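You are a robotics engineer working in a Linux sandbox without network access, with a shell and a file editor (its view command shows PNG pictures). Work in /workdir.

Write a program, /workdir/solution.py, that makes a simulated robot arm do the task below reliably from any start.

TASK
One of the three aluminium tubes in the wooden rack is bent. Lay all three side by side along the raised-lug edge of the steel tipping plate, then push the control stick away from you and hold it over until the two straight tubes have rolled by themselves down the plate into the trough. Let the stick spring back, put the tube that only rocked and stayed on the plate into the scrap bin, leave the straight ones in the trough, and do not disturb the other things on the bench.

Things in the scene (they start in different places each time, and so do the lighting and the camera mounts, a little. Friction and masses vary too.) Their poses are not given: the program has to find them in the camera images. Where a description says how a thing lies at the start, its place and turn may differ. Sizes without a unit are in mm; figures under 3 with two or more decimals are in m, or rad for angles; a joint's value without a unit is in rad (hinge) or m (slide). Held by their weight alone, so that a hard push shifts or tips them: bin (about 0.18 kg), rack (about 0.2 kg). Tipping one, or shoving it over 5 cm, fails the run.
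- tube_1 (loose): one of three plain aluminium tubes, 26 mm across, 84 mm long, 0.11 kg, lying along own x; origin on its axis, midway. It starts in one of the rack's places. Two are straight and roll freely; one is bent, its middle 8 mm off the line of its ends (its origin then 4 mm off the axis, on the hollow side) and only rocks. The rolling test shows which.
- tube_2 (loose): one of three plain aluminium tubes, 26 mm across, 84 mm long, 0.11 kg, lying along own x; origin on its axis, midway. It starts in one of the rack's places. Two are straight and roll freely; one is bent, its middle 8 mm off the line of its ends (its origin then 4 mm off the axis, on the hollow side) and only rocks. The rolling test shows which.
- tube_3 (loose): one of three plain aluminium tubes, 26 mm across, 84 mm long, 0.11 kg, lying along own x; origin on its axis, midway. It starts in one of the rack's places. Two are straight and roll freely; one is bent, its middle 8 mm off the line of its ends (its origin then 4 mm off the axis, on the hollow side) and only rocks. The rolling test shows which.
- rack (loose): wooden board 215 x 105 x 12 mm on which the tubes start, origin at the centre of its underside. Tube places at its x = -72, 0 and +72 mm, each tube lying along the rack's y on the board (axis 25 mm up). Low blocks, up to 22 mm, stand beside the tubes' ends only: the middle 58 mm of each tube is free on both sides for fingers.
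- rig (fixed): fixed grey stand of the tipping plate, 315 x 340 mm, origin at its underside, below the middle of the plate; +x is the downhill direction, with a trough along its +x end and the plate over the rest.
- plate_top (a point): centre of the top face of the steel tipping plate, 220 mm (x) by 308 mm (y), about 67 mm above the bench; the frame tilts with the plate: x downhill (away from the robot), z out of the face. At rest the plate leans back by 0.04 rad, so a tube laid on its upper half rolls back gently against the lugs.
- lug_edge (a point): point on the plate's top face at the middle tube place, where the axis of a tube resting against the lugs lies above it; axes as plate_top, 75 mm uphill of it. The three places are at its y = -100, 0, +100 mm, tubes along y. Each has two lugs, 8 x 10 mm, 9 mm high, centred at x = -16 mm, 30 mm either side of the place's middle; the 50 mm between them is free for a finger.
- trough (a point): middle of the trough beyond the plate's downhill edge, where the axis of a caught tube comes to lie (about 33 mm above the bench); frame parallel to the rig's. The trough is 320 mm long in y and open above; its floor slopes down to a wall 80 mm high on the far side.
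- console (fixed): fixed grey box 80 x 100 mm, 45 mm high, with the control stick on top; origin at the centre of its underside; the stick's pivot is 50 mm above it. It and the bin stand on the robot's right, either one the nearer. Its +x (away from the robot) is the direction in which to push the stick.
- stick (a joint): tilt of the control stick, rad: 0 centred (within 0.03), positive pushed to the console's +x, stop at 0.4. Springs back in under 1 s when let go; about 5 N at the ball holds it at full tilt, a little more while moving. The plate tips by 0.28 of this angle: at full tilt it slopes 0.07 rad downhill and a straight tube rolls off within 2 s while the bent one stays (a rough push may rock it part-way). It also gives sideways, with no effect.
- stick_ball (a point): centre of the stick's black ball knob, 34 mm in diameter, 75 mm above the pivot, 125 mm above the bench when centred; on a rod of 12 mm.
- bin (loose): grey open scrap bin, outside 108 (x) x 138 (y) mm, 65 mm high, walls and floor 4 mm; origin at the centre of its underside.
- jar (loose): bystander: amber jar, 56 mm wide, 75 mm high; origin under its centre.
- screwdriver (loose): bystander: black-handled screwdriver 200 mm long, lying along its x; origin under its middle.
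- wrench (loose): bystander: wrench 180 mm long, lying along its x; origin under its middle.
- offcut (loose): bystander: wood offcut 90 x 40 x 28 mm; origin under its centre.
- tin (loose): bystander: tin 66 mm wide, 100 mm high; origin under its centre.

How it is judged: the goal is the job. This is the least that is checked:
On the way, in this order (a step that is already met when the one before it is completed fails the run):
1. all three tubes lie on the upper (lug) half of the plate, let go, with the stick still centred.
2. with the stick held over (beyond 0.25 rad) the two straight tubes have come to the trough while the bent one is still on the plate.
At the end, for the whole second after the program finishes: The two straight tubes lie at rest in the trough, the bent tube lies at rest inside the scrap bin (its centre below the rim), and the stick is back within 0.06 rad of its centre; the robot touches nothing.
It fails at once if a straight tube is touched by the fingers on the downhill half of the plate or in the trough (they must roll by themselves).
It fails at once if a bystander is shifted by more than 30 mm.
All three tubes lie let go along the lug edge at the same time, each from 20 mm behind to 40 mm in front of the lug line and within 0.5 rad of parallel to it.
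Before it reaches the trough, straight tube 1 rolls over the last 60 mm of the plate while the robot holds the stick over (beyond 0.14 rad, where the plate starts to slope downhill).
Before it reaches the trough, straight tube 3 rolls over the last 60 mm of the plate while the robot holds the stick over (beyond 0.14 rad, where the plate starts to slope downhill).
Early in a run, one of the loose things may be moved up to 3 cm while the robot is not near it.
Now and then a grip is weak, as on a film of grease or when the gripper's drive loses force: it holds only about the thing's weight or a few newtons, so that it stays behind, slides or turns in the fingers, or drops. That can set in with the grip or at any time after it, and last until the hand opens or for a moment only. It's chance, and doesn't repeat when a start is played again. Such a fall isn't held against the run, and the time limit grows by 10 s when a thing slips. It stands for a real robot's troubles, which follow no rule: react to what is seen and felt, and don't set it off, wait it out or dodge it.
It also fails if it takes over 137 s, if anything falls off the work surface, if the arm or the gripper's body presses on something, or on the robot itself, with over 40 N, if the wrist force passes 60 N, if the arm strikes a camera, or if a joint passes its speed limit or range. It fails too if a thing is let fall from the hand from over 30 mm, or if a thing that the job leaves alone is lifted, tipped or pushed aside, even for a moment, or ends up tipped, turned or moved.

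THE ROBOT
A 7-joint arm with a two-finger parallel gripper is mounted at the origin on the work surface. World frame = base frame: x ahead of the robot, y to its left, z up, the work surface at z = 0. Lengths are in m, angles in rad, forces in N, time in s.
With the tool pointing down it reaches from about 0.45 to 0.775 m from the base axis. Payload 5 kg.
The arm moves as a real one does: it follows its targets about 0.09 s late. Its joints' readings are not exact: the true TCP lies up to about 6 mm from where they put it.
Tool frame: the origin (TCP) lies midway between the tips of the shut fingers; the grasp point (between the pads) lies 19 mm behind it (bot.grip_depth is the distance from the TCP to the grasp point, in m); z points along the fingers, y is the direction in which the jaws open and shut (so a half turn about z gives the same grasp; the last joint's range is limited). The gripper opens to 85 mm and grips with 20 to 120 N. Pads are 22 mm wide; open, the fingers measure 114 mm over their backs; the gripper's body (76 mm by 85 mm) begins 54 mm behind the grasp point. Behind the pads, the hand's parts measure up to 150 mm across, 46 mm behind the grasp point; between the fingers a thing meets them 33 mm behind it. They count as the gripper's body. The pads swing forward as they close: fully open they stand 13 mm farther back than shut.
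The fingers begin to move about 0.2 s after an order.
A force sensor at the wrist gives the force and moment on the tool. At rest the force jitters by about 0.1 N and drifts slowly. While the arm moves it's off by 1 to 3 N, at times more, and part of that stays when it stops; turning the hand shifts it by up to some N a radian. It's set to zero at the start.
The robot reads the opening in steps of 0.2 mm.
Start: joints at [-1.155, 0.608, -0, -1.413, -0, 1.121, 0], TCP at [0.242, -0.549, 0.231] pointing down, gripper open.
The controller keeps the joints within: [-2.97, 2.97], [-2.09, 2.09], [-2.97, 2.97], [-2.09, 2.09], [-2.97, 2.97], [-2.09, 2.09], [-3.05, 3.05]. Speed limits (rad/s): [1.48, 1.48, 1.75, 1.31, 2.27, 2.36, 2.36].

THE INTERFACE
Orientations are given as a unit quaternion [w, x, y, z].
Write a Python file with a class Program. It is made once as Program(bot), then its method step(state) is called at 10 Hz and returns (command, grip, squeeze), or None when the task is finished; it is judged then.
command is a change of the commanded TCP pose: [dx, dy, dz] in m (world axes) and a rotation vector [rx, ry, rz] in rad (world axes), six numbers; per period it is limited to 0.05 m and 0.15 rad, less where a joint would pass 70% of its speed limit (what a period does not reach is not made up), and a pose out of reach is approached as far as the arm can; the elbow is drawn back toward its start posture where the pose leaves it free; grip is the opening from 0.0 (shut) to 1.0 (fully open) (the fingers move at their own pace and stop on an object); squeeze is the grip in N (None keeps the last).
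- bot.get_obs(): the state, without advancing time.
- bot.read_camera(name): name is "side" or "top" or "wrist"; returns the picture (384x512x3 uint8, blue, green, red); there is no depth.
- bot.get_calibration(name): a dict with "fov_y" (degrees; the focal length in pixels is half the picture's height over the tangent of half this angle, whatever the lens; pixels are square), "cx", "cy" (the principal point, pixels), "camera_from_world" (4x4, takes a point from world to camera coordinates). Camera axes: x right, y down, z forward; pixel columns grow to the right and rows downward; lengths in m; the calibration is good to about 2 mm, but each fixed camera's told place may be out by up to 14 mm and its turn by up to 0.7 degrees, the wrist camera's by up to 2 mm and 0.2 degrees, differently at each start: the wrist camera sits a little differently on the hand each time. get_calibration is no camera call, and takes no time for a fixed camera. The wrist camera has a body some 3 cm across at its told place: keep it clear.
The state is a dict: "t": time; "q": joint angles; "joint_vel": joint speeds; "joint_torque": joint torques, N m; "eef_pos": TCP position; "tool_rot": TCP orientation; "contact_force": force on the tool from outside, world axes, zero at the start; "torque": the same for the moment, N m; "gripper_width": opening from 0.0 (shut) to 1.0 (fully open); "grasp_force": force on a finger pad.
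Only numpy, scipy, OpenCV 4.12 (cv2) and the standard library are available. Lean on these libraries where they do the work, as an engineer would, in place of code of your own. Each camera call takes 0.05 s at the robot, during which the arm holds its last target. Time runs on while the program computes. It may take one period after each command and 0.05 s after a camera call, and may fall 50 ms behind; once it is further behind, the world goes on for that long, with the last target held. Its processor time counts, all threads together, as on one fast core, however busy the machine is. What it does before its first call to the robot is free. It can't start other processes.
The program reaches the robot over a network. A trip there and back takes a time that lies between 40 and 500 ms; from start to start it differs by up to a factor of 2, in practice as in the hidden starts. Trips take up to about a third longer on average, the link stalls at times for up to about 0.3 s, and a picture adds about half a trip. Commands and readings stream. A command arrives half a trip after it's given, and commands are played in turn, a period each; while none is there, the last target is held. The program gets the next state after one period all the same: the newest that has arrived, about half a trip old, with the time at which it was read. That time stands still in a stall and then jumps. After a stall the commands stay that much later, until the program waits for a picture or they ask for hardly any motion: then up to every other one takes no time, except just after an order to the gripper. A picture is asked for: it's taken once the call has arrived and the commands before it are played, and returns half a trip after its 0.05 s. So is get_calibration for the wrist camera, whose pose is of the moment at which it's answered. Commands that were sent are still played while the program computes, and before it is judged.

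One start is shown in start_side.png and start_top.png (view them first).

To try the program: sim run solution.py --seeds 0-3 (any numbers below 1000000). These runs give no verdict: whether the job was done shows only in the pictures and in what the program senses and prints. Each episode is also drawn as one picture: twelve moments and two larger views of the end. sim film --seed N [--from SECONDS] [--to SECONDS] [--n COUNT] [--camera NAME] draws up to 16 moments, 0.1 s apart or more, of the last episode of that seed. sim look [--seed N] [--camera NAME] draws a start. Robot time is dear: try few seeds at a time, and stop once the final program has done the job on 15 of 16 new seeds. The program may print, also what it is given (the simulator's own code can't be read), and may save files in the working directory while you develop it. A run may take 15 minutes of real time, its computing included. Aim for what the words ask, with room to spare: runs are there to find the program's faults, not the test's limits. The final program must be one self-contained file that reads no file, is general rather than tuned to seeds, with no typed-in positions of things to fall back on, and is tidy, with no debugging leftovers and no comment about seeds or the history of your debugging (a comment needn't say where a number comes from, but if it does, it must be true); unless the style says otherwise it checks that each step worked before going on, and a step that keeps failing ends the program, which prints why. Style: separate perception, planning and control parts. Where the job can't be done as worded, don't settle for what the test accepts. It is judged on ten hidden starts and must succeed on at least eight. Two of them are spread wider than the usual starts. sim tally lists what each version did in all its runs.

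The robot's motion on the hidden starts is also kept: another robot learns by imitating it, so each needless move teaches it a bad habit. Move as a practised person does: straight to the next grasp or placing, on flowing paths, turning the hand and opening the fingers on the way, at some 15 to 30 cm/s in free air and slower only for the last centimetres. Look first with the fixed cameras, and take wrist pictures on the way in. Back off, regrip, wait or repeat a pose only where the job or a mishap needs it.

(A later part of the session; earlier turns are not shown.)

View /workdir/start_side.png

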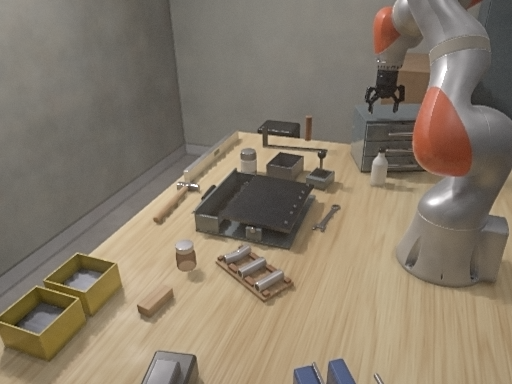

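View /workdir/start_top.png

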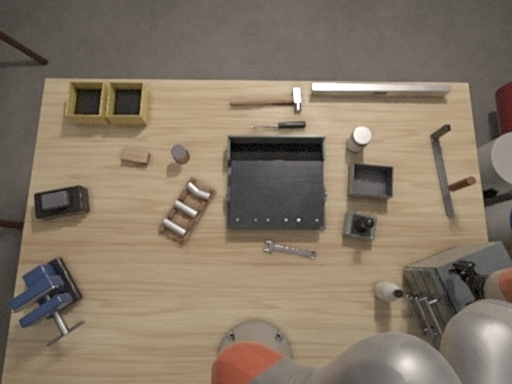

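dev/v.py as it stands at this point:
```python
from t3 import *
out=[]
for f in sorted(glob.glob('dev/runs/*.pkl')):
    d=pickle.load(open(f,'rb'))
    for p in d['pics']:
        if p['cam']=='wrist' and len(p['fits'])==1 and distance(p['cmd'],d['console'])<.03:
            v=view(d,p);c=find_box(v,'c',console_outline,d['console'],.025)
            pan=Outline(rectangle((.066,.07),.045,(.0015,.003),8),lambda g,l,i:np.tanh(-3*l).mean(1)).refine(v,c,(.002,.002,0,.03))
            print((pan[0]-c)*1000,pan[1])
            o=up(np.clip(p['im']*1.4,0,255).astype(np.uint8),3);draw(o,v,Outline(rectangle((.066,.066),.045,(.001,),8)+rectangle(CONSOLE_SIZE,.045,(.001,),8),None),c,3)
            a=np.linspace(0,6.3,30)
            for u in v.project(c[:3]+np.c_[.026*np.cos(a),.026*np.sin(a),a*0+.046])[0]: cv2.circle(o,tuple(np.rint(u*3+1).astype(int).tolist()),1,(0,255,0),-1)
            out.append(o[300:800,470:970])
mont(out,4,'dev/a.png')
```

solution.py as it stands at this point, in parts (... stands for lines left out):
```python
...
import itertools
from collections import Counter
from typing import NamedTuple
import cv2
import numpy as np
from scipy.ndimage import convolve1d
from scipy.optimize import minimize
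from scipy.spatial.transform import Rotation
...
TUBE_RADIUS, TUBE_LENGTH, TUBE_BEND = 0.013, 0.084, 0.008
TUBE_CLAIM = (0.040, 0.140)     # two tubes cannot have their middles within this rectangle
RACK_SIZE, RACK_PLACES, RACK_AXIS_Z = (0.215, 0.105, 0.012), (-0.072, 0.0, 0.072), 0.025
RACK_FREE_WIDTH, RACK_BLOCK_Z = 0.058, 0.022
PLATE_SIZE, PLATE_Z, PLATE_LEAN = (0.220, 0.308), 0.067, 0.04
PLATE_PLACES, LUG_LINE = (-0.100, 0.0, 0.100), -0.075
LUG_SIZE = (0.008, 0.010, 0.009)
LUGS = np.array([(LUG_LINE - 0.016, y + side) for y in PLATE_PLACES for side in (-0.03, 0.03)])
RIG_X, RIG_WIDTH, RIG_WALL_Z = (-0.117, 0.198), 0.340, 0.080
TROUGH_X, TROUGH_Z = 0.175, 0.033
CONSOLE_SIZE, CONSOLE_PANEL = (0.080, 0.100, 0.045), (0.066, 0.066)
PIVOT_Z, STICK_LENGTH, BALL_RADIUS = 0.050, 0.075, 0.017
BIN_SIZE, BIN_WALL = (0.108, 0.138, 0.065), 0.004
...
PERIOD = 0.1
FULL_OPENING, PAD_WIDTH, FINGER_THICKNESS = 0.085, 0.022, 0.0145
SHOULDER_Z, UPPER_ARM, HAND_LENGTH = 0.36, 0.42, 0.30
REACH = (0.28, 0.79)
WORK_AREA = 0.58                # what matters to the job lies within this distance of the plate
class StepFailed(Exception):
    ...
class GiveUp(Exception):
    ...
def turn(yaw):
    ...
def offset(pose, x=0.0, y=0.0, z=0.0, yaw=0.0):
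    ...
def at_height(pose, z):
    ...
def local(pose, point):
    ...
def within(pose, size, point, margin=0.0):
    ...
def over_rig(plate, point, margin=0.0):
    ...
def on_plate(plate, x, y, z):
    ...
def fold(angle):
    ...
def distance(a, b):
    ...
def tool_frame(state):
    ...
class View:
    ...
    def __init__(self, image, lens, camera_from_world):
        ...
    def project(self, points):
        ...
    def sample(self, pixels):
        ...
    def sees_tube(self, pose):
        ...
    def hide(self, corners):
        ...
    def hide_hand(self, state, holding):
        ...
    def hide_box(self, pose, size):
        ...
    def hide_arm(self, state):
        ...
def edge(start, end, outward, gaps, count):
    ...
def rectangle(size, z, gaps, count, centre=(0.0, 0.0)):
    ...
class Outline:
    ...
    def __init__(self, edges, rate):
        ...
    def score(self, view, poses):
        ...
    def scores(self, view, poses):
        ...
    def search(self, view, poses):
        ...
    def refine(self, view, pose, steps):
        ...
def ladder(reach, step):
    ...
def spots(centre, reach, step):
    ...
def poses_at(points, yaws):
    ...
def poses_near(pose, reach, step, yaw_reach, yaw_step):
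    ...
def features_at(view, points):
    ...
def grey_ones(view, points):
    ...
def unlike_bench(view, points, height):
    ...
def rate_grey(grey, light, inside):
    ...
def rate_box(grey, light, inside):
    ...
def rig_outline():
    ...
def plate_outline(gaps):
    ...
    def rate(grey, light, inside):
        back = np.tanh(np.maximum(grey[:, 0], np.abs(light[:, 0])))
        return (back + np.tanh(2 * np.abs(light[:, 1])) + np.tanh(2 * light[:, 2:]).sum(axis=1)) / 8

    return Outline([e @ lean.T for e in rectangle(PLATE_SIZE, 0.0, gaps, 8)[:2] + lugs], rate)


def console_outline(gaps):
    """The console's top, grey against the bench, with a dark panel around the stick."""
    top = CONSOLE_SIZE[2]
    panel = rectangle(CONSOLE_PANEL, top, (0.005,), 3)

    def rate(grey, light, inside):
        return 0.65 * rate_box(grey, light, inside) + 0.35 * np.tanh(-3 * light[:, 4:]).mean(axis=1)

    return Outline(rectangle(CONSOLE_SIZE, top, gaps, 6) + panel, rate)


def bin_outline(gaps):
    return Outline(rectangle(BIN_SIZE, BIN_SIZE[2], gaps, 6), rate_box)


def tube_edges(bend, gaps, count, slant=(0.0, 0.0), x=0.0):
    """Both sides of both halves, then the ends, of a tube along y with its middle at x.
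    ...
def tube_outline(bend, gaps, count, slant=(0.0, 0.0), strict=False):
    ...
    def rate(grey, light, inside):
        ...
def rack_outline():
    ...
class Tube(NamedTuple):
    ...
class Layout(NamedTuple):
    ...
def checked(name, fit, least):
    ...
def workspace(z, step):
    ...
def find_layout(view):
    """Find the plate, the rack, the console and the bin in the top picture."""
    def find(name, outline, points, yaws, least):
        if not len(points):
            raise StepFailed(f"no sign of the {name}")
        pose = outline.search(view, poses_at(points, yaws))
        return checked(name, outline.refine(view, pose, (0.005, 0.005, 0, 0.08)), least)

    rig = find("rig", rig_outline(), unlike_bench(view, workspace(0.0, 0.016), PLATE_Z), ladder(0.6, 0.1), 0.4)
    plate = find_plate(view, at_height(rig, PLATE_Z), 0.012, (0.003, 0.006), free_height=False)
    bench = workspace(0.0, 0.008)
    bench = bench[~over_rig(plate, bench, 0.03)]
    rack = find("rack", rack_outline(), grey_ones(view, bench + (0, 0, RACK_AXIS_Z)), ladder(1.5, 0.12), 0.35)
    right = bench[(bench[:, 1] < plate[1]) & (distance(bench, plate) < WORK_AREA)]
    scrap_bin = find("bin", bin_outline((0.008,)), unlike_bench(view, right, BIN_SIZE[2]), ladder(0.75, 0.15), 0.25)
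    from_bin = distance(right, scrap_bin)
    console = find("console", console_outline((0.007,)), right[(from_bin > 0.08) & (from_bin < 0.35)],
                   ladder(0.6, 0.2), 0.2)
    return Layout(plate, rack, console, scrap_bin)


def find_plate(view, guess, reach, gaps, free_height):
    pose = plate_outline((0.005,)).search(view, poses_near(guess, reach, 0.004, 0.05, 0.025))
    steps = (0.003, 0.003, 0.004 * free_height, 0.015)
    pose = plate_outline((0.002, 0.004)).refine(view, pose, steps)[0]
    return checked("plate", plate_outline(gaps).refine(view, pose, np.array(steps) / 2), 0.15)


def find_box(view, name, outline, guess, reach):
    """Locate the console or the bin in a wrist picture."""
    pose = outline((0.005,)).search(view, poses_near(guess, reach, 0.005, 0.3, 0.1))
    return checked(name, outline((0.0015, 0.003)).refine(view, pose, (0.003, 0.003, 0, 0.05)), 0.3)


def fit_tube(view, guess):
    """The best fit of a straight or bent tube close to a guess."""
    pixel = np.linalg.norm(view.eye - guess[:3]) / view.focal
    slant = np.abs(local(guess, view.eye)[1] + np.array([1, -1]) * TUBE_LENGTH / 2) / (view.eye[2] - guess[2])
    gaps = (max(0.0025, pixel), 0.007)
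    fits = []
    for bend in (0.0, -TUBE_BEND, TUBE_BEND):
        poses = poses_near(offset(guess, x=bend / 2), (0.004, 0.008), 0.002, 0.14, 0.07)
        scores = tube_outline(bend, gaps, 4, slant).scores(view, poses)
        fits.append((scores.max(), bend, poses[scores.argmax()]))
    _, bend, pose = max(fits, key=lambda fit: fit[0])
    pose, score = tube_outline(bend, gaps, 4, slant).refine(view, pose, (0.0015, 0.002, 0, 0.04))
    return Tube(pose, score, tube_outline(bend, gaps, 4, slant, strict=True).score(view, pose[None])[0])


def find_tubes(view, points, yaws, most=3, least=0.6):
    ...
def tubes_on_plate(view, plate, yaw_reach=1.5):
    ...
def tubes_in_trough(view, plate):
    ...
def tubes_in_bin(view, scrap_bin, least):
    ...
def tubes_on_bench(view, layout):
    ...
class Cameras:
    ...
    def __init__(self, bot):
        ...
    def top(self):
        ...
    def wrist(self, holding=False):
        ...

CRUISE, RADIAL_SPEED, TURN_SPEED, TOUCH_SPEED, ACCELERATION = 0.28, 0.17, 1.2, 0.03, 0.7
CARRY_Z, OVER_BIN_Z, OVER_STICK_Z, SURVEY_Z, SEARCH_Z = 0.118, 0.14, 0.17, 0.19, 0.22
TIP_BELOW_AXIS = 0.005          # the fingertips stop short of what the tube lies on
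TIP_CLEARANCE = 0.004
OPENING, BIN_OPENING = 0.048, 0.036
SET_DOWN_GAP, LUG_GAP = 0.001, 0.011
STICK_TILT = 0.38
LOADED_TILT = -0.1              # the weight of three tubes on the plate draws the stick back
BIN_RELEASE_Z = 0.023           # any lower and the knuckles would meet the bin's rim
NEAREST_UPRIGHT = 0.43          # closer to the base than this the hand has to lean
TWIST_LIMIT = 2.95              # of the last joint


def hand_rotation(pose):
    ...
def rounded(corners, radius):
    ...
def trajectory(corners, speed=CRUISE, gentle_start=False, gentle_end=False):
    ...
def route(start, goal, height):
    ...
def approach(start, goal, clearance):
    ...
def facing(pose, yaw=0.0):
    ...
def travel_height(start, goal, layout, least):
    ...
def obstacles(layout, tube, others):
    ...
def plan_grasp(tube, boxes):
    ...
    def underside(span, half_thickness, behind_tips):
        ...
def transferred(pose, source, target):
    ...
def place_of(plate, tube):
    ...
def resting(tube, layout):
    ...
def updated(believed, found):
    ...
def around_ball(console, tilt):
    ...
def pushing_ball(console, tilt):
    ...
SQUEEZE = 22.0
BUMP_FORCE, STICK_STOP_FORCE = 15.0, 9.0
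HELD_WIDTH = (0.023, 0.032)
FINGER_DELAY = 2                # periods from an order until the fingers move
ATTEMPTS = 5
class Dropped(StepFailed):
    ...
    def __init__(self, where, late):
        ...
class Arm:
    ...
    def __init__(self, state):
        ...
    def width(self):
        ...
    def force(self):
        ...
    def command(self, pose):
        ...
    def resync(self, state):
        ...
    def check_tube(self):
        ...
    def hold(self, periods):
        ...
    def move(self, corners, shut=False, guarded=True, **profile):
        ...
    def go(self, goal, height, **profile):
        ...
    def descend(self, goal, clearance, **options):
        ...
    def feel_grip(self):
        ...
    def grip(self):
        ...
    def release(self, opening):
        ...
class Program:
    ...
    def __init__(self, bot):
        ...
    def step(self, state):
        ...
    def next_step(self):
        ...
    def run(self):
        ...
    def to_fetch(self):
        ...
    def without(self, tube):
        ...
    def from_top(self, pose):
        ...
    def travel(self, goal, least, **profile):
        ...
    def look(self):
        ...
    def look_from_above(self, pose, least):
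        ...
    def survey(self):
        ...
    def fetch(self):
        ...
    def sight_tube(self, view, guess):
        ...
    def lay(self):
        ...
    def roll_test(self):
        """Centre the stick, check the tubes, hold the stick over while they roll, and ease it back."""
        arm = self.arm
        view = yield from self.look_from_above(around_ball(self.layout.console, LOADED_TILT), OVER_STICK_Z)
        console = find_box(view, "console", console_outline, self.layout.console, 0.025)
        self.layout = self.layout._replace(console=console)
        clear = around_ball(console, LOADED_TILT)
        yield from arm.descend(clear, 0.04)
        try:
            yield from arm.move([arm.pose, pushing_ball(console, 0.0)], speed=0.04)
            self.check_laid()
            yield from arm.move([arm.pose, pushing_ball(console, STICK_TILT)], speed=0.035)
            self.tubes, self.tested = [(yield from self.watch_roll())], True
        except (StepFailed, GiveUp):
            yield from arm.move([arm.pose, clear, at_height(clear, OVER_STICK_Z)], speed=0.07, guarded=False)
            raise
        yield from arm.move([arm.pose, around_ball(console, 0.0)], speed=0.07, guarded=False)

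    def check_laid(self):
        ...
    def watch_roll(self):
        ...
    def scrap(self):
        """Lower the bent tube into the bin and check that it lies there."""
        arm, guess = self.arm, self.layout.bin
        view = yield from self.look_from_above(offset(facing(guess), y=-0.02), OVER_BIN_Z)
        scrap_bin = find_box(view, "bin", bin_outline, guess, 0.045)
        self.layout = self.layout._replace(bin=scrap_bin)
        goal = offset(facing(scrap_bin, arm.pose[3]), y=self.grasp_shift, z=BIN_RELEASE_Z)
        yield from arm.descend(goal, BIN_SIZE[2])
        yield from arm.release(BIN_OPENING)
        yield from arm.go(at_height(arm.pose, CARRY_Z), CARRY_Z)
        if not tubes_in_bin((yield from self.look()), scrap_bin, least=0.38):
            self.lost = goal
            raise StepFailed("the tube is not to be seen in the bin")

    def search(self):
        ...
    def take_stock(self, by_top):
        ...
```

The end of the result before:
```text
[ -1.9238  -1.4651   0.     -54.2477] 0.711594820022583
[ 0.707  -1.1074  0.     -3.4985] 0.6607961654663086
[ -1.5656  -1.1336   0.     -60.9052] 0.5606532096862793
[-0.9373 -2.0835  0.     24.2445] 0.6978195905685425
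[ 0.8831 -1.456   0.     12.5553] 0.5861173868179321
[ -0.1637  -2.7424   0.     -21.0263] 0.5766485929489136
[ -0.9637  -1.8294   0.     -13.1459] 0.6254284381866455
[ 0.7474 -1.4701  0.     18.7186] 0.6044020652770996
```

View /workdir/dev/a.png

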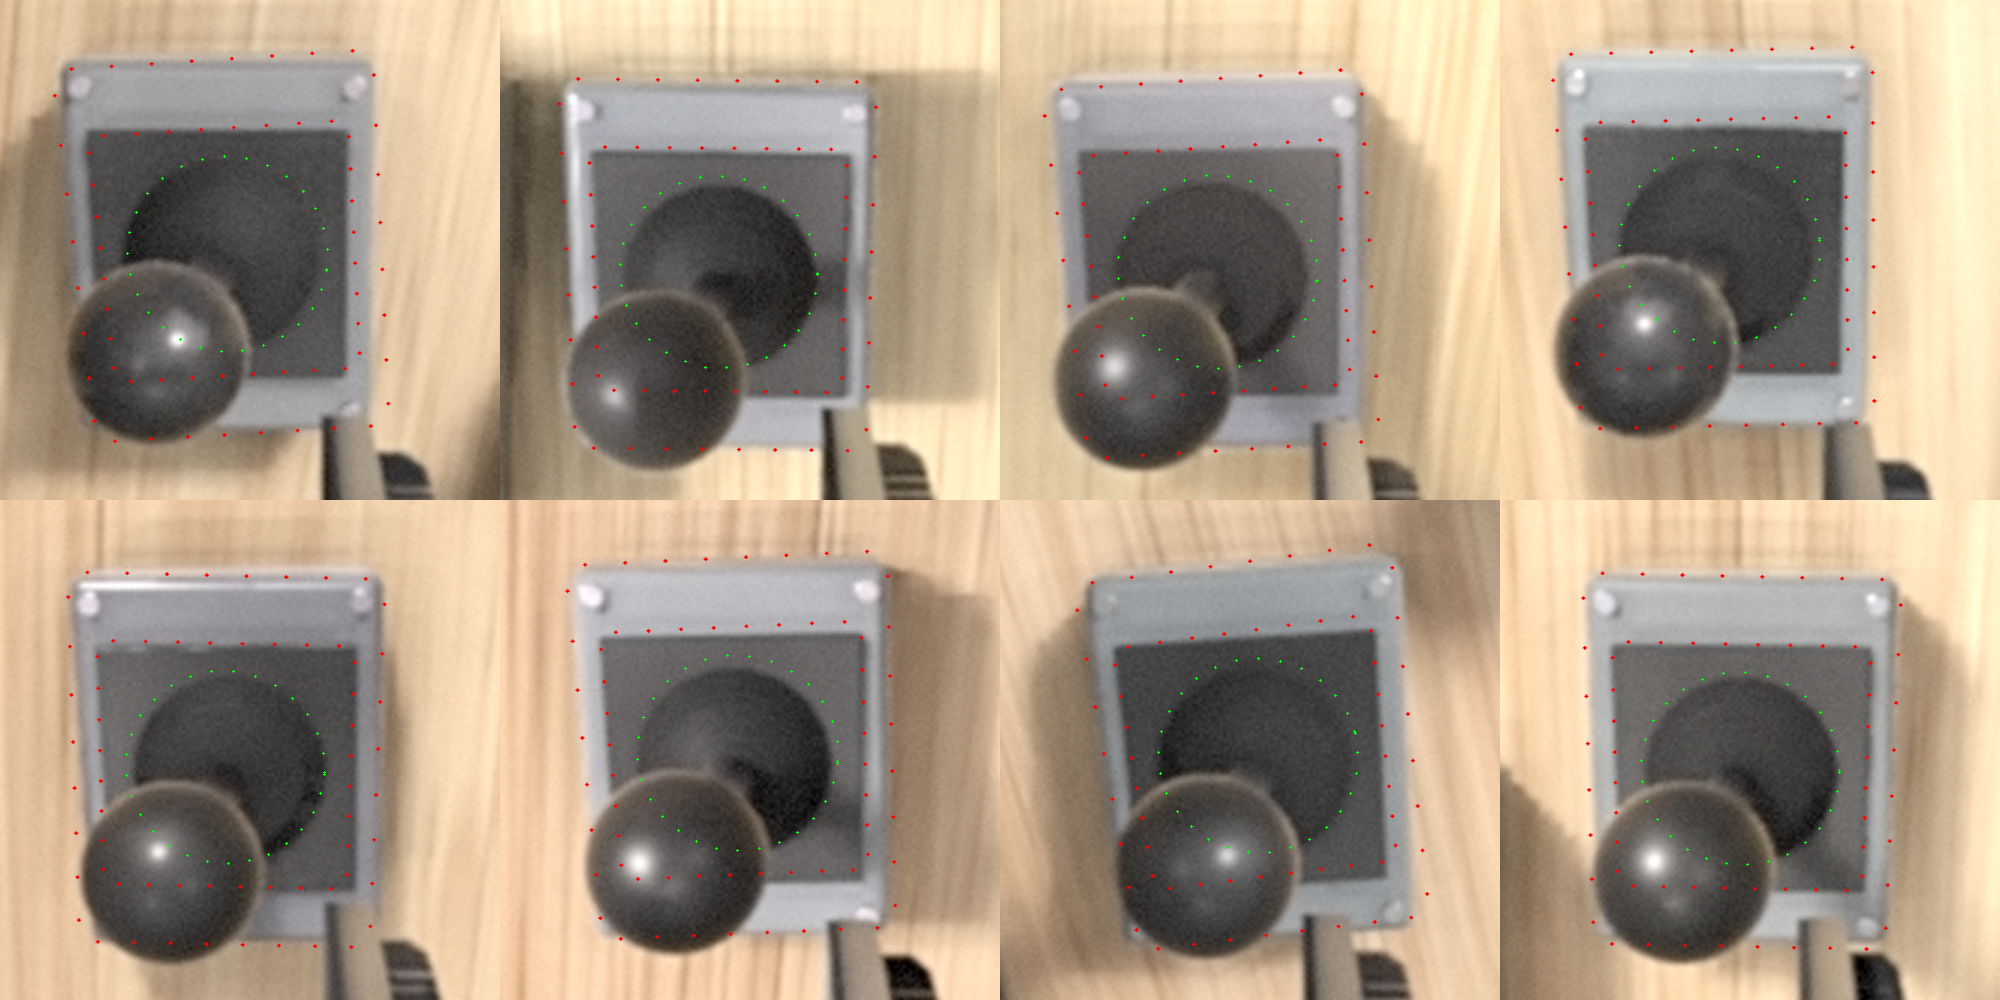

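```bash
cd /workdir; python3 - <<'E'
s=open('solution.py').read()
def rep(a,b):
    global s
    assert s.count(a)==1,(s.count(a),a)
    s=s.replace(a,b)
i=s.index("def console_outline");j=s.index("def bin_outline")
s=s[:i]+'''def rate_dark(grey, light, inside):
    return np.tanh(-3 * light).mean(axis=1)


def console_outline(gap):
    """The console's top, grey against the bench, with a dark panel around the stick."""
    def rate(grey, light, inside):
        return 0.65 * rate_box(grey, light, inside) + 0.35 * rate_dark(grey, light[:, 4:], inside)

    top = CONSOLE_SIZE[2]
    return Outline(rectangle(CONSOLE_SIZE, top, (gap,), 6) + rectangle(CONSOLE_PANEL, top, (0.005,), 3), rate)


'''+s[j:]
rep("console_outline((0.007,))","console_outline(0.007)")
i=s.index("def find_box");j=s.index("def fit_tube")
s=s[:i]+'''def find_console(view, guess):
    """Locate the console in a wrist picture, in the end by the crisp edges of its panel."""
    pose = console_outline(0.005).search(view, poses_near(guess, 0.03, 0.003, 0.3, 0.1))
    for gaps in ((0.002, 0.004), (0.001, 0.002)):
        panel = Outline(rectangle(CONSOLE_PANEL, CONSOLE_SIZE[2], gaps, 10), rate_dark)
        pose = checked("console", panel.refine(view, pose, (0.002, 0.002, 0, 0.04)), 0.2)
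    return pose


def find_bin(view, guess):
    """Locate the bin's rim in a wrist picture; the bin may have been moved since the guess."""
    pose = bin_outline((0.005,)).search(view, poses_near(guess, 0.05, 0.005, 0.4, 0.1))
    return checked("bin", bin_outline((0.0015, 0.003)).refine(view, pose, (0.003, 0.003, 0, 0.05)), 0.2)


'''+s[j:]
rep('find_box(view, "console", console_outline, self.layout.console, 0.025)','find_console(view, self.layout.console)')
rep('find_box(view, "bin", bin_outline, guess, 0.045)','find_bin(view, guess)')
rep("STICK_TILT = 0.38","STICK_TILT = 0.37               # just short of the stop")
open('solution.py','w').write(s)
E
sed -i "s/find_box(v,'c',console_outline,d\['console'\],.025)/find_console(v,d['console'])/" dev/v.py; python3 dev/v.py; cat solution.py
```

View /workdir/dev/a.png

```text
[ 0.2991 -0.1257  0.     -3.1079] 0.7114793062210083
[-0.0772 -0.0656  0.     17.5308] 0.6610202193260193
[ -0.4066  -0.0212   0.     -10.0386] 0.561026394367218
[ -0.2738   0.0061   0.     -12.9611] 0.6770370006561279
[ 0.0043 -0.4254  0.     -5.5587] 0.5714110732078552
[-0.2566 -0.7077  0.     -7.6688] 0.5765358209609985
[-0.2123 -1.7856  0.     13.4615] 0.6271843910217285
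[ 0.0124 -0.8987  0.     -1.5123] 0.6044186949729919
"""Roll-test three tubes on the tipping plate and scrap the bent one.

Perception fits outlines of known size to the pictures, planning turns what was found into
hand poses and smooth paths, and control plays those paths and checks every step.
A pose is an array (x, y, z, yaw) in the robot's base frame; lengths are in m.
"""
import itertools
from collections import Counter
from typing import NamedTuple

import cv2
import numpy as np
from scipy.ndimage import convolve1d
from scipy.optimize import minimize
from scipy.spatial.transform import Rotation

# Things on the bench
TUBE_RADIUS, TUBE_LENGTH, TUBE_BEND = 0.013, 0.084, 0.008
TUBE_CLAIM = (0.040, 0.140)     # two tubes cannot have their middles within this rectangle
RACK_SIZE, RACK_PLACES, RACK_AXIS_Z = (0.215, 0.105, 0.012), (-0.072, 0.0, 0.072), 0.025
RACK_FREE_WIDTH, RACK_BLOCK_Z = 0.058, 0.022
PLATE_SIZE, PLATE_Z, PLATE_LEAN = (0.220, 0.308), 0.067, 0.04
PLATE_PLACES, LUG_LINE = (-0.100, 0.0, 0.100), -0.075
LUG_SIZE = (0.008, 0.010, 0.009)
LUGS = np.array([(LUG_LINE - 0.016, y + side) for y in PLATE_PLACES for side in (-0.03, 0.03)])
RIG_X, RIG_WIDTH, RIG_WALL_Z = (-0.117, 0.198), 0.340, 0.080
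TROUGH_X, TROUGH_Z = 0.175, 0.033
CONSOLE_SIZE, CONSOLE_PANEL = (0.080, 0.100, 0.045), (0.066, 0.066)
PIVOT_Z, STICK_LENGTH, BALL_RADIUS = 0.050, 0.075, 0.017
BIN_SIZE, BIN_WALL = (0.108, 0.138, 0.065), 0.004

# The robot
PERIOD = 0.1
FULL_OPENING, PAD_WIDTH, FINGER_THICKNESS = 0.085, 0.022, 0.0145
SHOULDER_Z, UPPER_ARM, HAND_LENGTH = 0.36, 0.42, 0.30
REACH = (0.28, 0.79)
WORK_AREA = 0.58                # what matters to the job lies within this distance of the plate


class StepFailed(Exception):
    """A step did not work; trying again may help."""


class GiveUp(Exception):
    """The job cannot be finished."""


def turn(yaw):
    return np.array([[np.cos(yaw), -np.sin(yaw)], [np.sin(yaw), np.cos(yaw)]])


def offset(pose, x=0.0, y=0.0, z=0.0, yaw=0.0):
    """The pose moved along its own axes."""
    return pose + np.r_[turn(pose[3]) @ (x, y), z, yaw]


def at_height(pose, z):
    return np.array([pose[0], pose[1], z, pose[3]])


def local(pose, point):
    """The x and y of world points in the pose's frame."""
    return (point[..., :2] - pose[:2]) @ turn(pose[3])


def within(pose, size, point, margin=0.0):
    """Whether world points lie over a rectangle centred on the pose."""
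    return np.all(np.abs(local(pose, point)) < np.array(size[:2]) / 2 + margin, axis=-1)


def over_rig(plate, point, margin=0.0):
    return within(offset(plate, x=np.mean(RIG_X)), (np.ptp(RIG_X), RIG_WIDTH), point, margin)


def on_plate(plate, x, y, z):
    """A pose at (x, y) on the resting plate, z above its face."""
    return offset(plate, x, y, z + PLATE_LEAN * x)


def fold(angle):
    """The angle of a line, brought within a quarter turn of zero."""
    return (angle + np.pi / 2) % np.pi - np.pi / 2


def distance(a, b):
    return np.linalg.norm(a[..., :2] - b[:2], axis=-1)


def tool_frame(state):
    frame = np.eye(4)
    frame[:3, :3] = Rotation.from_quat(state["tool_rot"], scalar_first=True).as_matrix()
    frame[:3, 3] = state["eef_pos"]
    return frame


# ------------------------------------------------------------------------------ Perception

class View:
    """A picture with its projection. Per pixel: greyness (against wood), log brightness,
    and whether the robot leaves it in sight."""

    def __init__(self, image, lens, camera_from_world):
        self.focal = image.shape[0] / 2 / np.tan(np.radians(lens["fov_y"]) / 2)
        intrinsic = np.array([[self.focal, 0, lens["cx"]], [0, self.focal, lens["cy"]], [0, 0, 1]])
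        self.projection = intrinsic @ camera_from_world[:3]
        self.eye = np.linalg.inv(camera_from_world)[:3, 3]
        blue, green, red = cv2.split(cv2.GaussianBlur(image.astype(np.float32), (0, 0), 0.6))
        warmth = (red - blue) / (red + blue + 20)
        wood = np.clip(np.percentile(warmth[::4, ::4], 88), 0.13, 0.21)
        grey = np.clip(1 - warmth / wood, -0.3, 1.1)
        light = np.log((blue + green + red) / 3 + 20)
        self.features = cv2.merge([grey, light, np.ones_like(grey)])

    def project(self, points):
        """Pixels and depths of world points."""
        uvw = np.asarray(points) @ self.projection[:, :3].T + self.projection[:, 3]
        return uvw[..., :2] / uvw[..., 2:], uvw[..., 2]

    def sample(self, pixels):
        """Features at a 2-D array of pixels; all zero where nothing is seen."""
        return cv2.remap(self.features, np.asarray(pixels, np.float32), None, cv2.INTER_LINEAR)

    def sees_tube(self, pose):
        """Whether a tube at this pose would be in full sight."""
        corners = [offset(pose, x, y)[:3] for x in (-0.02, 0.02) for y in (-0.045, 0.0, 0.045)]
        return self.sample(self.project([corners])[0])[0, :, 2].min() > 0.99

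    def hide(self, corners):
        """Blank a convex body."""
        hull = cv2.convexHull(np.rint(self.project(corners)[0]).astype(np.int32))
        cv2.fillConvexPoly(self.features, hull, (0, 0, 0))

    def hide_hand(self, state, holding):
        """Blank the gripper, and the tube it holds, in a wrist picture."""
        gap, frame = state["gripper_width"] * FULL_OPENING / 2, tool_frame(state)
        boxes = [((-0.026, 0.026), (-0.044, 0.044), (-0.10, -0.09))]
        for side in (-1, 1):
            boxes.append(((-0.013, 0.013), side * (gap + np.array([-0.002, 0.016])), (-0.05, 0.0)))
            boxes.append(((-0.021, 0.021), side * (gap + np.array([-0.008, 0.035])), (-0.09, -0.04)))
        if holding:
            boxes.append(((-0.047, 0.047), (-0.02, 0.02), (-0.012, 0.0)))
        for box in boxes:
            self.hide(np.array(list(itertools.product(*box))) @ frame[:3, :3].T + frame[:3, 3])

    def hide_box(self, pose, size):
        self.hide([offset(pose, x * size[0], y * size[1], z * size[2])[:3]
                   for x, y, z in itertools.product((-0.5, 0.5), (-0.5, 0.5), (0, 1))])

    def hide_arm(self, state):
        """Blank the arm in a fixed camera's picture."""
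        swing, pitch = state["q"][:2]
        frame = tool_frame(state)
        shoulder = np.array([0, 0, SHOULDER_Z])
        elbow = shoulder + UPPER_ARM * np.r_[np.sin(pitch) * turn(swing)[:, 0], np.cos(pitch)]
        tip = frame[:3, 3]
        wrist = tip - HAND_LENGTH * frame[:3, 2]
        for a, b, radius in ((shoulder, elbow, 0.085), (elbow, wrist, 0.075), (wrist, tip, 0.055)):
            pixels, depths = self.project(np.linspace(a, b, 12))
            for pixel, depth in zip(np.rint(pixels).astype(int).tolist(), depths):
                cv2.circle(self.features, pixel, int(self.focal * radius / depth), (0, 0, 0), -1)


def edge(start, end, outward, gaps, count):
    """Pairs of probe points (inside, outside) that straddle a straight edge."""
    along = np.linspace(start, end, 2 * count + 1)[1::2]
    across = np.outer(gaps, outward)[:, None]
    return np.stack([(along - across).reshape(-1, 3), (along + across).reshape(-1, 3)])


def rectangle(size, z, gaps, count, centre=(0.0, 0.0)):
    """The four edges of a level rectangle."""
    middle, half = np.r_[centre, z], np.diag(np.r_[size[:2], 0] / 2)
    return [edge(middle + side * half[axis] - half[1 - axis], middle + side * half[axis] + half[1 - axis],
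                 side * np.eye(3)[axis], gaps, count) for axis in (0, 1) for side in (-1, 1)]


class Outline:
    """A thing's edges, and a function that rates the inside-to-outside steps across them.

    `rate(grey, light, inside)` gets one row per pose and one column per edge: the steps in
    greyness and in brightness, and the features just inside. It returns up to 1 per pose.
    """

    def __init__(self, edges, rate):
        self.rate = rate
        pairs = np.concatenate(edges, axis=1)
        self.points = np.c_[pairs.reshape(-1, 3), np.ones(2 * pairs.shape[1])].astype(np.float32)
        owner = np.repeat(np.arange(len(edges)), [e.shape[1] for e in edges])
        member = owner[:, None] == np.arange(len(edges))
        self.average = (member / member.sum(axis=0)).astype(np.float32)

    def score(self, view, poses):
        frames = np.tile(np.eye(4), (len(poses), 1, 1))
        frames[:, :2, :2] = turn(poses[:, 3]).transpose(2, 0, 1)
        frames[:, :3, 3] = poses[:, :3]
        uvw = (view.projection @ frames).astype(np.float32) @ self.points.T
        values = view.sample(cv2.merge([uvw[:, 0] / uvw[:, 2], uvw[:, 1] / uvw[:, 2]]))
        inside, outside = np.split(values.transpose(2, 0, 1), 2, axis=2)
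        seen = (inside[2] > 0.99) & (outside[2] > 0.99)
        share = seen.astype(np.float32) @ self.average
        steps = ((inside[:2] - outside[:2]) * seen) @ self.average / np.maximum(share, 0.4)
        within = (inside[:2] * seen) @ self.average / np.maximum(share, 1e-3)
        return self.rate(steps[0], steps[1], within)

    def scores(self, view, poses):
        batches = np.array_split(poses, len(poses) // 2000 + 1)
        return np.concatenate([self.score(view, batch) for batch in batches])

    def search(self, view, poses):
        """The best of many poses."""
        return poses[np.argmax(self.scores(view, poses))]

    def refine(self, view, pose, steps):
        """Polish the pose's parts whose step is not zero; returns the pose and its score."""
        basis = np.diag(steps)[np.nonzero(steps)]
        size = len(basis)
        best = minimize(lambda u: -self.score(view, (pose + u @ basis)[None])[0], np.zeros(size),
                        method="Nelder-Mead",
                        options=dict(initial_simplex=np.eye(size + 1, size) - 0.25, xatol=0.08,
                                     fatol=1.0, maxfev=50 * size))
        return pose + best.x @ basis, -best.fun


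def ladder(reach, step):
    return step * np.arange(-round(reach / step), round(reach / step) + 1)


def spots(centre, reach, step):
    """A grid of (x, y, z) points around a pose, along its axes."""
    reach = np.broadcast_to(reach, 2)
    xy = np.stack(np.meshgrid(ladder(reach[0], step), ladder(reach[1], step)), -1).reshape(-1, 2)
    return np.c_[xy @ turn(centre[3]).T + centre[:2], np.full(len(xy), centre[2])]


def poses_at(points, yaws):
    return np.c_[np.repeat(points, len(yaws), axis=0), np.tile(yaws, len(points))]


def poses_near(pose, reach, step, yaw_reach, yaw_step):
    return poses_at(spots(pose, reach, step), pose[3] + ladder(yaw_reach, yaw_step))


def features_at(view, points):
    pixels = view.project(points)[0]
    return np.concatenate([view.sample(part[None])[0] for part in np.array_split(pixels, len(pixels) // 30000 + 1)])


def grey_ones(view, points):
    """The points at which the picture shows something grey."""
    return points[features_at(view, points)[:, 0] > 0.4]


def unlike_bench(view, points, height):
    """The points above which the picture is greyer or darker than at most of them."""
    grey, light, seen = features_at(view, points + (0, 0, height)).T
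    tone = np.where(seen > 0.99, grey - light, -np.inf)
    return points[tone > np.median(tone) + 0.2]


def rate_grey(grey, light, inside):
    return np.tanh(1.5 * grey).mean(axis=1)


def rate_box(grey, light, inside):
    """Greyer and darker than the bench, on all four sides."""
    contrast = np.tanh(1.5 * grey[:, :4] - 0.8 * light[:, :4])
    return 0.7 * contrast.mean(axis=1) + 0.3 * contrast.min(axis=1)


def rig_outline():
    (back, front), half, gaps = RIG_X, RIG_WIDTH / 2, (0.006, 0.014)
    edges = [edge((back, -half, 0), (back, half, 0), (-1, 0, 0), gaps, 4),
             edge((front, -half, RIG_WALL_Z), (front, half, RIG_WALL_Z), (1, 0, 0), gaps, 4)]
    edges += [edge((back, s * half, 0), (front, s * half, RIG_WALL_Z), (0, s, 0), gaps, 4) for s in (-1, 1)]
    return Outline(edges, rate_box)


def plate_outline(gaps):
    """The lugs' tops and the plate's two long edges, about the centre of the resting plate."""
    lugs = [np.concatenate(rectangle(LUG_SIZE, LUG_SIZE[2], gaps, 1, lug), axis=1) for lug in LUGS]
    lean = Rotation.from_euler("y", -PLATE_LEAN).as_matrix()

    def rate(grey, light, inside):
        back = np.tanh(np.maximum(grey[:, 0], np.abs(light[:, 0])))
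        return (back + np.tanh(2 * np.abs(light[:, 1])) + np.tanh(2 * light[:, 2:]).sum(axis=1)) / 8

    return Outline([e @ lean.T for e in rectangle(PLATE_SIZE, 0.0, gaps, 8)[:2] + lugs], rate)


def rate_dark(grey, light, inside):
    return np.tanh(-3 * light).mean(axis=1)


def console_outline(gap):
    """The console's top, grey against the bench, with a dark panel around the stick."""
    def rate(grey, light, inside):
        return 0.65 * rate_box(grey, light, inside) + 0.35 * rate_dark(grey, light[:, 4:], inside)

    top = CONSOLE_SIZE[2]
    return Outline(rectangle(CONSOLE_SIZE, top, (gap,), 6) + rectangle(CONSOLE_PANEL, top, (0.005,), 3), rate)


def bin_outline(gaps):
    return Outline(rectangle(BIN_SIZE, BIN_SIZE[2], gaps, 6), rate_box)


def tube_edges(bend, gaps, count, slant=(0.0, 0.0), x=0.0):
    """Both sides of both halves, then the ends, of a tube along y with its middle at x.
    `slant` is the tangent of the angle at which each end is seen."""
    ends = [np.array([x - bend, s * TUBE_LENGTH / 2, 0]) for s in (-1, 1)]
    middle, across = np.array([x, 0, 0]), np.array([TUBE_RADIUS, 0, 0])
    edges = [edge(middle + s * across, end + s * across, (s, 0, 0), gaps, count) for end in ends for s in (-1, 1)]
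    for s, end, tangent in zip((-1, 1), ends, slant):
        rim = end + (0, s * 0.9 * TUBE_RADIUS * tangent, 0)
        edges.append(edge(rim - 0.6 * across, rim + 0.6 * across, (0, s, 0), gaps, 2))
    return edges


def tube_outline(bend, gaps, count, slant=(0.0, 0.0), strict=False):
    """A grey bar, greyer than wood or brighter than steel, that darkens from its crown to its flanks.
    With `strict` it is rated by its faintest edge, which tells it from other metal things."""
    edges = tube_edges(bend, gaps, count, slant)
    for side in edges[:4]:
        border = side[:, :count].mean(axis=0)
        outward = np.sign(side[1, 0] - side[0, 0])
        crown = np.concatenate([border - depth * outward for depth in (0.009, 0.013, 0.017)])
        flank = np.concatenate([border - depth * outward for depth in (0.002, 0.001, 0.0)])
        edges.append(np.stack([crown, flank]))

    def rate(grey, light, inside):
        shading = light[:, 6:]
        contrast = np.tanh(np.maximum(1.3 * grey[:, :6], 2.5 * light[:, :6]))
        sides, ends = np.maximum(contrast[:, :4], 0.8 * np.tanh(2.5 * shading)), contrast[:, 4:]
        metal = np.clip(inside[0, :, :4].mean(axis=1) / 0.45, 0, 1)
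< truncated lines 343-733 >
...e[3]], late)
        if not self.holding and self.width > HELD_WIDTH[1]:
            self.watching = False

    def hold(self, periods):
        for _ in range(periods):
            self.check_tube()
            yield self.command(self.pose)

    def move(self, corners, shut=False, guarded=True, **profile):
        """Follow a path; brake if the tube is lost and back off if the hand hits something.
        With `shut` the fingers start to close as the hand arrives."""
        poses, step = trajectory(corners, **profile), np.zeros(4)
        for i, pose in enumerate(poses):
            try:
                self.check_tube()
            except Dropped:
                for share in (0.65, 0.3):
                    yield self.command(self.pose + share * step * (1, 1, step[2] > 0, 1))
                raise
            if guarded and np.linalg.norm(self.force) > BUMP_FORCE and pose[2] <= self.pose[2]:
                yield self.command(np.r_[self.state["eef_pos"], self.pose[3]] + (0, 0, 0.005, 0))
                raise StepFailed("the hand bumped into something")
            if shut and len(poses) - i <= FINGER_DELAY:
                self.opening = 0.0
            step = pose - self.pose
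            yield self.command(pose)

    def go(self, goal, height, **profile):
        yield from self.move(route(self.pose, goal, height), gentle_start=self.pose[2] < height - 0.01, **profile)

    def descend(self, goal, clearance, **options):
        yield from self.move(approach(self.pose, goal, clearance), gentle_end=True, **options)

    def feel_grip(self):
        """Wait for the closing fingers to stop; tells whether they press firmly on the tube."""
        since = np.inf
        for _ in range(30):
            yield from self.hold(1)
            if self.width < HELD_WIDTH[0]:
                break
            if self.width < HELD_WIDTH[1]:
                since = min(since, self.state["t"])
                if self.state["grasp_force"] > SQUEEZE / 2 or self.state["t"] > since + 0.35:
                    return self.state["grasp_force"] > SQUEEZE / 2
        raise StepFailed(f"the fingers closed to {self.width * 1000:.0f} mm, not on a tube")

    def grip(self):
        """Finish a grasp, taking hold once more if it feels weak."""
        if not (yield from self.feel_grip()):
            print("The grip feels weak: taking hold again.")
            self.opening = OPENING
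            for _ in range(20):
                if self.width < HELD_WIDTH[1]:
                    yield from self.hold(1)
            self.opening = 0.0
            yield from self.feel_grip()
        self.holding = self.watching = True

    def release(self, opening):
        self.opening, self.holding = opening, False
        yield from self.hold(FINGER_DELAY + 1)


class Program:
    """The job: picks the next step from what is known, runs it, and deals with mishaps."""

    def __init__(self, bot):
        self.bot = bot
        self.cameras = Cameras(bot)
        self.arm = Arm(bot.get_obs())
        self.seen = None            # the layout as the top camera has it
        self.layout = None          # the layout as the hand finds it
        self.tubes = []             # the poses of the tubes that are still to be handled or tested
        self.lost = None            # where a missing tube was last
        self.grasp_shift = 0.0      # how far from its middle the held tube is grasped
        self.rack_checked = self.tested = False
        self.script = self.run()

    def step(self, state):
        self.arm.state = state
        return next(self.script, None)

    def next_step(self):
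        if self.layout is None:
            return self.survey
        if self.lost is not None:
            return self.search
        if self.arm.holding:
            return self.scrap if self.tested else self.lay
        if self.to_fetch():
            return self.fetch
        return None if self.tested else self.roll_test

    def run(self):
        failures = Counter()
        try:
            while action := self.next_step():
                try:
                    yield from action()
                except StepFailed as failure:
                    print(f"{self.arm.state['t']:.1f} s, {action.__name__}: {failure}.")
                    failures[action.__name__] += 1
                    if failures[action.__name__] >= ATTEMPTS:
                        raise GiveUp(f"the step '{action.__name__}' keeps failing") from failure
                    if isinstance(failure, Dropped):
                        self.lost = failure.where
                        self.tubes = self.tubes[:-1] if failure.late else self.tubes
            print("Done: two tubes rolled into the trough and the bent one is in the bin.")
        except GiveUp as reason:
            print(f"Giving up: {reason}.")

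    def to_fetch(self):
        return [tube for tube in self.tubes if self.tested or place_of(self.layout.plate, tube) is None]

    def without(self, tube):
        return [other for other in self.tubes if other is not tube]

    def from_top(self, pose):
        return transferred(pose, self.seen.plate, self.layout.plate)

    def travel(self, goal, least, **profile):
        yield from self.arm.go(goal, travel_height(self.arm.pose, goal, self.layout, least), **profile)

    def look(self):
        """A wrist picture, once the arm has caught up with its target."""
        yield from self.arm.hold(1)
        view = self.cameras.wrist(self.arm.holding)
        self.arm.resync(self.bot.get_obs())
        self.arm.check_tube()
        return view

    def look_from_above(self, pose, least):
        """Go to a point over the pose, as low as the way there allows, and take a wrist picture."""
        height = travel_height(self.arm.pose, pose, self.layout, least)
        yield from self.arm.go(at_height(pose, height), height)
        return (yield from self.look())

    def survey(self):
        """Find everything from above, then measure the plate on the way to the rack."""
        self.seen = seen = self.seen or find_layout(self.cameras.top())
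        self.arm.opening = OPENING
        yield from self.arm.go(at_height(offset(seen.plate, x=LUG_LINE + 0.03), SURVEY_Z), SURVEY_Z)
        plate = find_plate((yield from self.look()), seen.plate, 0.036, (0.001, 0.002), free_height=True)
        self.layout = Layout(*(transferred(pose, seen.plate, plate) for pose in seen))
        self.tubes = [offset(self.layout.rack, x=x) for x in RACK_PLACES]

    def fetch(self):
        """Grasp the next tube: one that lies wrongly on the plate first, else the nearest."""
        arm, plate = self.arm, self.layout.plate
        guess = min(self.to_fetch(), key=lambda t: (not within(plate, PLATE_SIZE, t), distance(t, arm.pose)))
        from_plate = within(plate, PLATE_SIZE, guess)
        arm.opening = OPENING
        view = yield from self.look_from_above(facing(guess), OVER_STICK_Z if from_plate else CARRY_Z)
        tube = self.sight_tube(view, guess)
        if from_plate and not self.tested and local(plate, tube)[0] > -TUBE_RADIUS:
            raise GiveUp("an untested tube lies on the downhill half of the plate, where it may not be touched")
        grasp, self.grasp_shift = plan_grasp(facing(tube, arm.pose[3]), obstacles(self.layout, tube, self.without(tube)))
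        yield from arm.descend(grasp, 0.04, shut=True)
        yield from arm.grip()
        self.tubes = self.without(tube)

    def sight_tube(self, view, guess):
        """Measure the tube under the hand, and with it its neighbours and the rack, which may have been moved."""
        rack = self.layout.rack
        points = spots(guess, (0.18 if within(rack, RACK_SIZE, guess) else 0.05, 0.05), 0.006)
        sighted = find_tubes(view, points, guess[3] + ladder(0.45, 0.15), least=0.35)
        found = [tube.pose for tube in sighted if tube.score > 0.7 * sighted[0].score]
        found.sort(key=lambda t: distance(t, guess))
        if not found or distance(found[0], guess) >= 0.05:
            self.tubes, self.lost = self.without(guess), guess
            raise StepFailed("the tube is not where it was")
        if not self.rack_checked:
            across = local(rack, found[0])[0] - local(rack, guess)[0]
            along = local(rack, np.array(found))[:, 1].mean()
            self.layout, self.rack_checked = self.layout._replace(rack=offset(rack, across, along)), True
        tube = resting(found[0], self.layout)
        self.tubes = updated(self.without(guess), found[1:]) + [tube]
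        return tube

    def lay(self):
        """Set the tube down just ahead of the lugs, in the farthest free place, so that it
        is not carried over the others."""
        plate = self.layout.plate
        taken = [place_of(plate, tube) for tube in self.tubes]
        place = max((y for y in PLATE_PLACES if y not in taken),
                    key=lambda y: distance(offset(plate, y=y), self.layout.rack))
        tube = on_plate(plate, LUG_LINE + LUG_GAP, place, TUBE_RADIUS)
        goal = offset(tube, y=self.grasp_shift, z=SET_DOWN_GAP - TIP_BELOW_AXIS)
        yield from self.travel(goal, CARRY_Z, gentle_end=True)
        self.tubes.append(tube)
        yield from self.arm.release(OPENING)

    def roll_test(self):
        """Centre the stick, check the tubes, hold the stick over while they roll, and ease it back."""
        arm = self.arm
        view = yield from self.look_from_above(around_ball(self.layout.console, LOADED_TILT), OVER_STICK_Z)
        console = find_console(view, self.layout.console)
        self.layout = self.layout._replace(console=console)
        clear = around_ball(console, LOADED_TILT)
        yield from arm.descend(clear, 0.04)
        try:
            yield from arm.move([arm.pose, pushing_ball(console, 0.0)], speed=0.04)
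            self.check_laid()
            yield from arm.move([arm.pose, pushing_ball(console, STICK_TILT)], speed=0.035)
            self.tubes, self.tested = [(yield from self.watch_roll())], True
        except (StepFailed, GiveUp):
            yield from arm.move([arm.pose, clear, at_height(clear, OVER_STICK_Z)], speed=0.07, guarded=False)
            raise
        yield from arm.move([arm.pose, around_ball(console, 0.0)], speed=0.07, guarded=False)

    def check_laid(self):
        """Every place that the top camera can see must hold a tube."""
        view, plate = self.cameras.top(), self.seen.plate
        filled = [place_of(plate, tube.pose) for tube in tubes_on_plate(view, plate, 0.4)]
        for tube in self.tubes:
            y = place_of(self.layout.plate, tube)
            if y not in filled and view.sees_tube(on_plate(plate, LUG_LINE, y, TUBE_RADIUS)):
                self.tubes, self.lost = self.without(tube), tube
                raise StepFailed("a tube does not lie in its place on the lug edge")

    def watch_roll(self):
        """Wait until two tubes are in the trough; returns the pose of the third."""
        arm, plate = self.arm, self.seen.plate
        yield from arm.hold(14)
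        for _ in range(10):
            view = self.cameras.top()
            rolled, stayed = tubes_in_trough(view, plate), tubes_on_plate(view, plate)
            if len(rolled) == 3:
                raise GiveUp("all three tubes rolled into the trough")
            if len(rolled) == 2 and stayed:
                return resting(self.from_top(stayed[0].pose), self.layout)
            if len(rolled) == 2:        # the arm hides the third: it is in the lane that none came down
                gone = np.array([self.from_top(tube.pose) for tube in rolled])
                return max(self.tubes, key=lambda t: np.abs(local(t, gone)[:, 1]).min())
            if len(stayed) > 1 and -arm.force[:2] @ turn(arm.pose[3])[:, 0] < STICK_STOP_FORCE:
                yield from arm.move([arm.pose, offset(arm.pose, x=0.0007)], speed=0.01)
            yield from arm.hold(3)
        raise GiveUp(f"{len(rolled)} of the tubes rolled into the trough instead of two")

    def scrap(self):
        """Lower the bent tube into the bin and check that it lies there."""
        arm, guess = self.arm, self.layout.bin
        view = yield from self.look_from_above(offset(facing(guess), y=-0.02), OVER_BIN_Z)
        scrap_bin = find_bin(view, guess)
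        self.layout = self.layout._replace(bin=scrap_bin)
        goal = offset(facing(scrap_bin, arm.pose[3]), y=self.grasp_shift, z=BIN_RELEASE_Z)
        yield from arm.descend(goal, BIN_SIZE[2])
        yield from arm.release(BIN_OPENING)
        yield from arm.go(at_height(arm.pose, CARRY_Z), CARRY_Z)
        if not tubes_in_bin((yield from self.look()), scrap_bin, least=0.38):
            self.lost = goal
            raise StepFailed("the tube is not to be seen in the bin")

    def search(self):
        """Find a lost tube: from above where it was last, else by the top camera with the arm aside."""
        arm = self.arm
        arm.opening = OPENING
        above = offset(np.r_[self.lost[:2], SEARCH_Z, self.layout.plate[3]], y=-0.03)
        yield from arm.go(above, OVER_STICK_Z)
        if not (yield from self.take_stock(by_top=False)):
            bearing = np.arctan2(self.lost[1], self.lost[0])
            aside = turn(bearing - np.copysign(0.9, bearing)) @ (0.5, 0)
            yield from arm.go(np.r_[aside, SEARCH_Z, arm.pose[3]], SEARCH_Z)
            if not (yield from self.take_stock(by_top=True)):
                raise StepFailed("the lost tube was not found")
        self.lost = None

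    def take_stock(self, by_top):
        """Look until all tubes in play are accounted for and lie still; tells whether they are."""
        count, before = 1 if self.tested else 3, []
        layout = self.seen if by_top else self.layout
        for _ in range(12):
            if by_top:
                yield from self.arm.hold(1)
            view = self.cameras.top() if by_top else (yield from self.look())
            sighted = tubes_on_plate(view, layout.plate) + tubes_on_bench(view, layout)
            sighted.sort(key=lambda tube: -tube.score - tube.faintest_edge)
            found = [transferred(tube.pose, layout.plate, self.layout.plate) for tube in sighted]
            if self.tested and (any(within(self.layout.bin, BIN_SIZE, t) for t in found)
                                or not found and tubes_in_bin(view, layout.bin, least=0.48)):
                return True
            hidden = [old for old in self.tubes if not view.sees_tube(transferred(old, self.layout.plate, layout.plate))]
            found = [new for new in found if not any(within(old, TUBE_CLAIM, new) for old in hidden)]
            tubes = found[:count - len(hidden)] + hidden
            if len(tubes) < count:
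                return False
            if before and all(distance(np.array(before), new).min() < 0.003 for new in tubes):
                self.tubes = [resting(tube, self.layout) for tube in tubes]
                return True
            before = tubes
        return False
```

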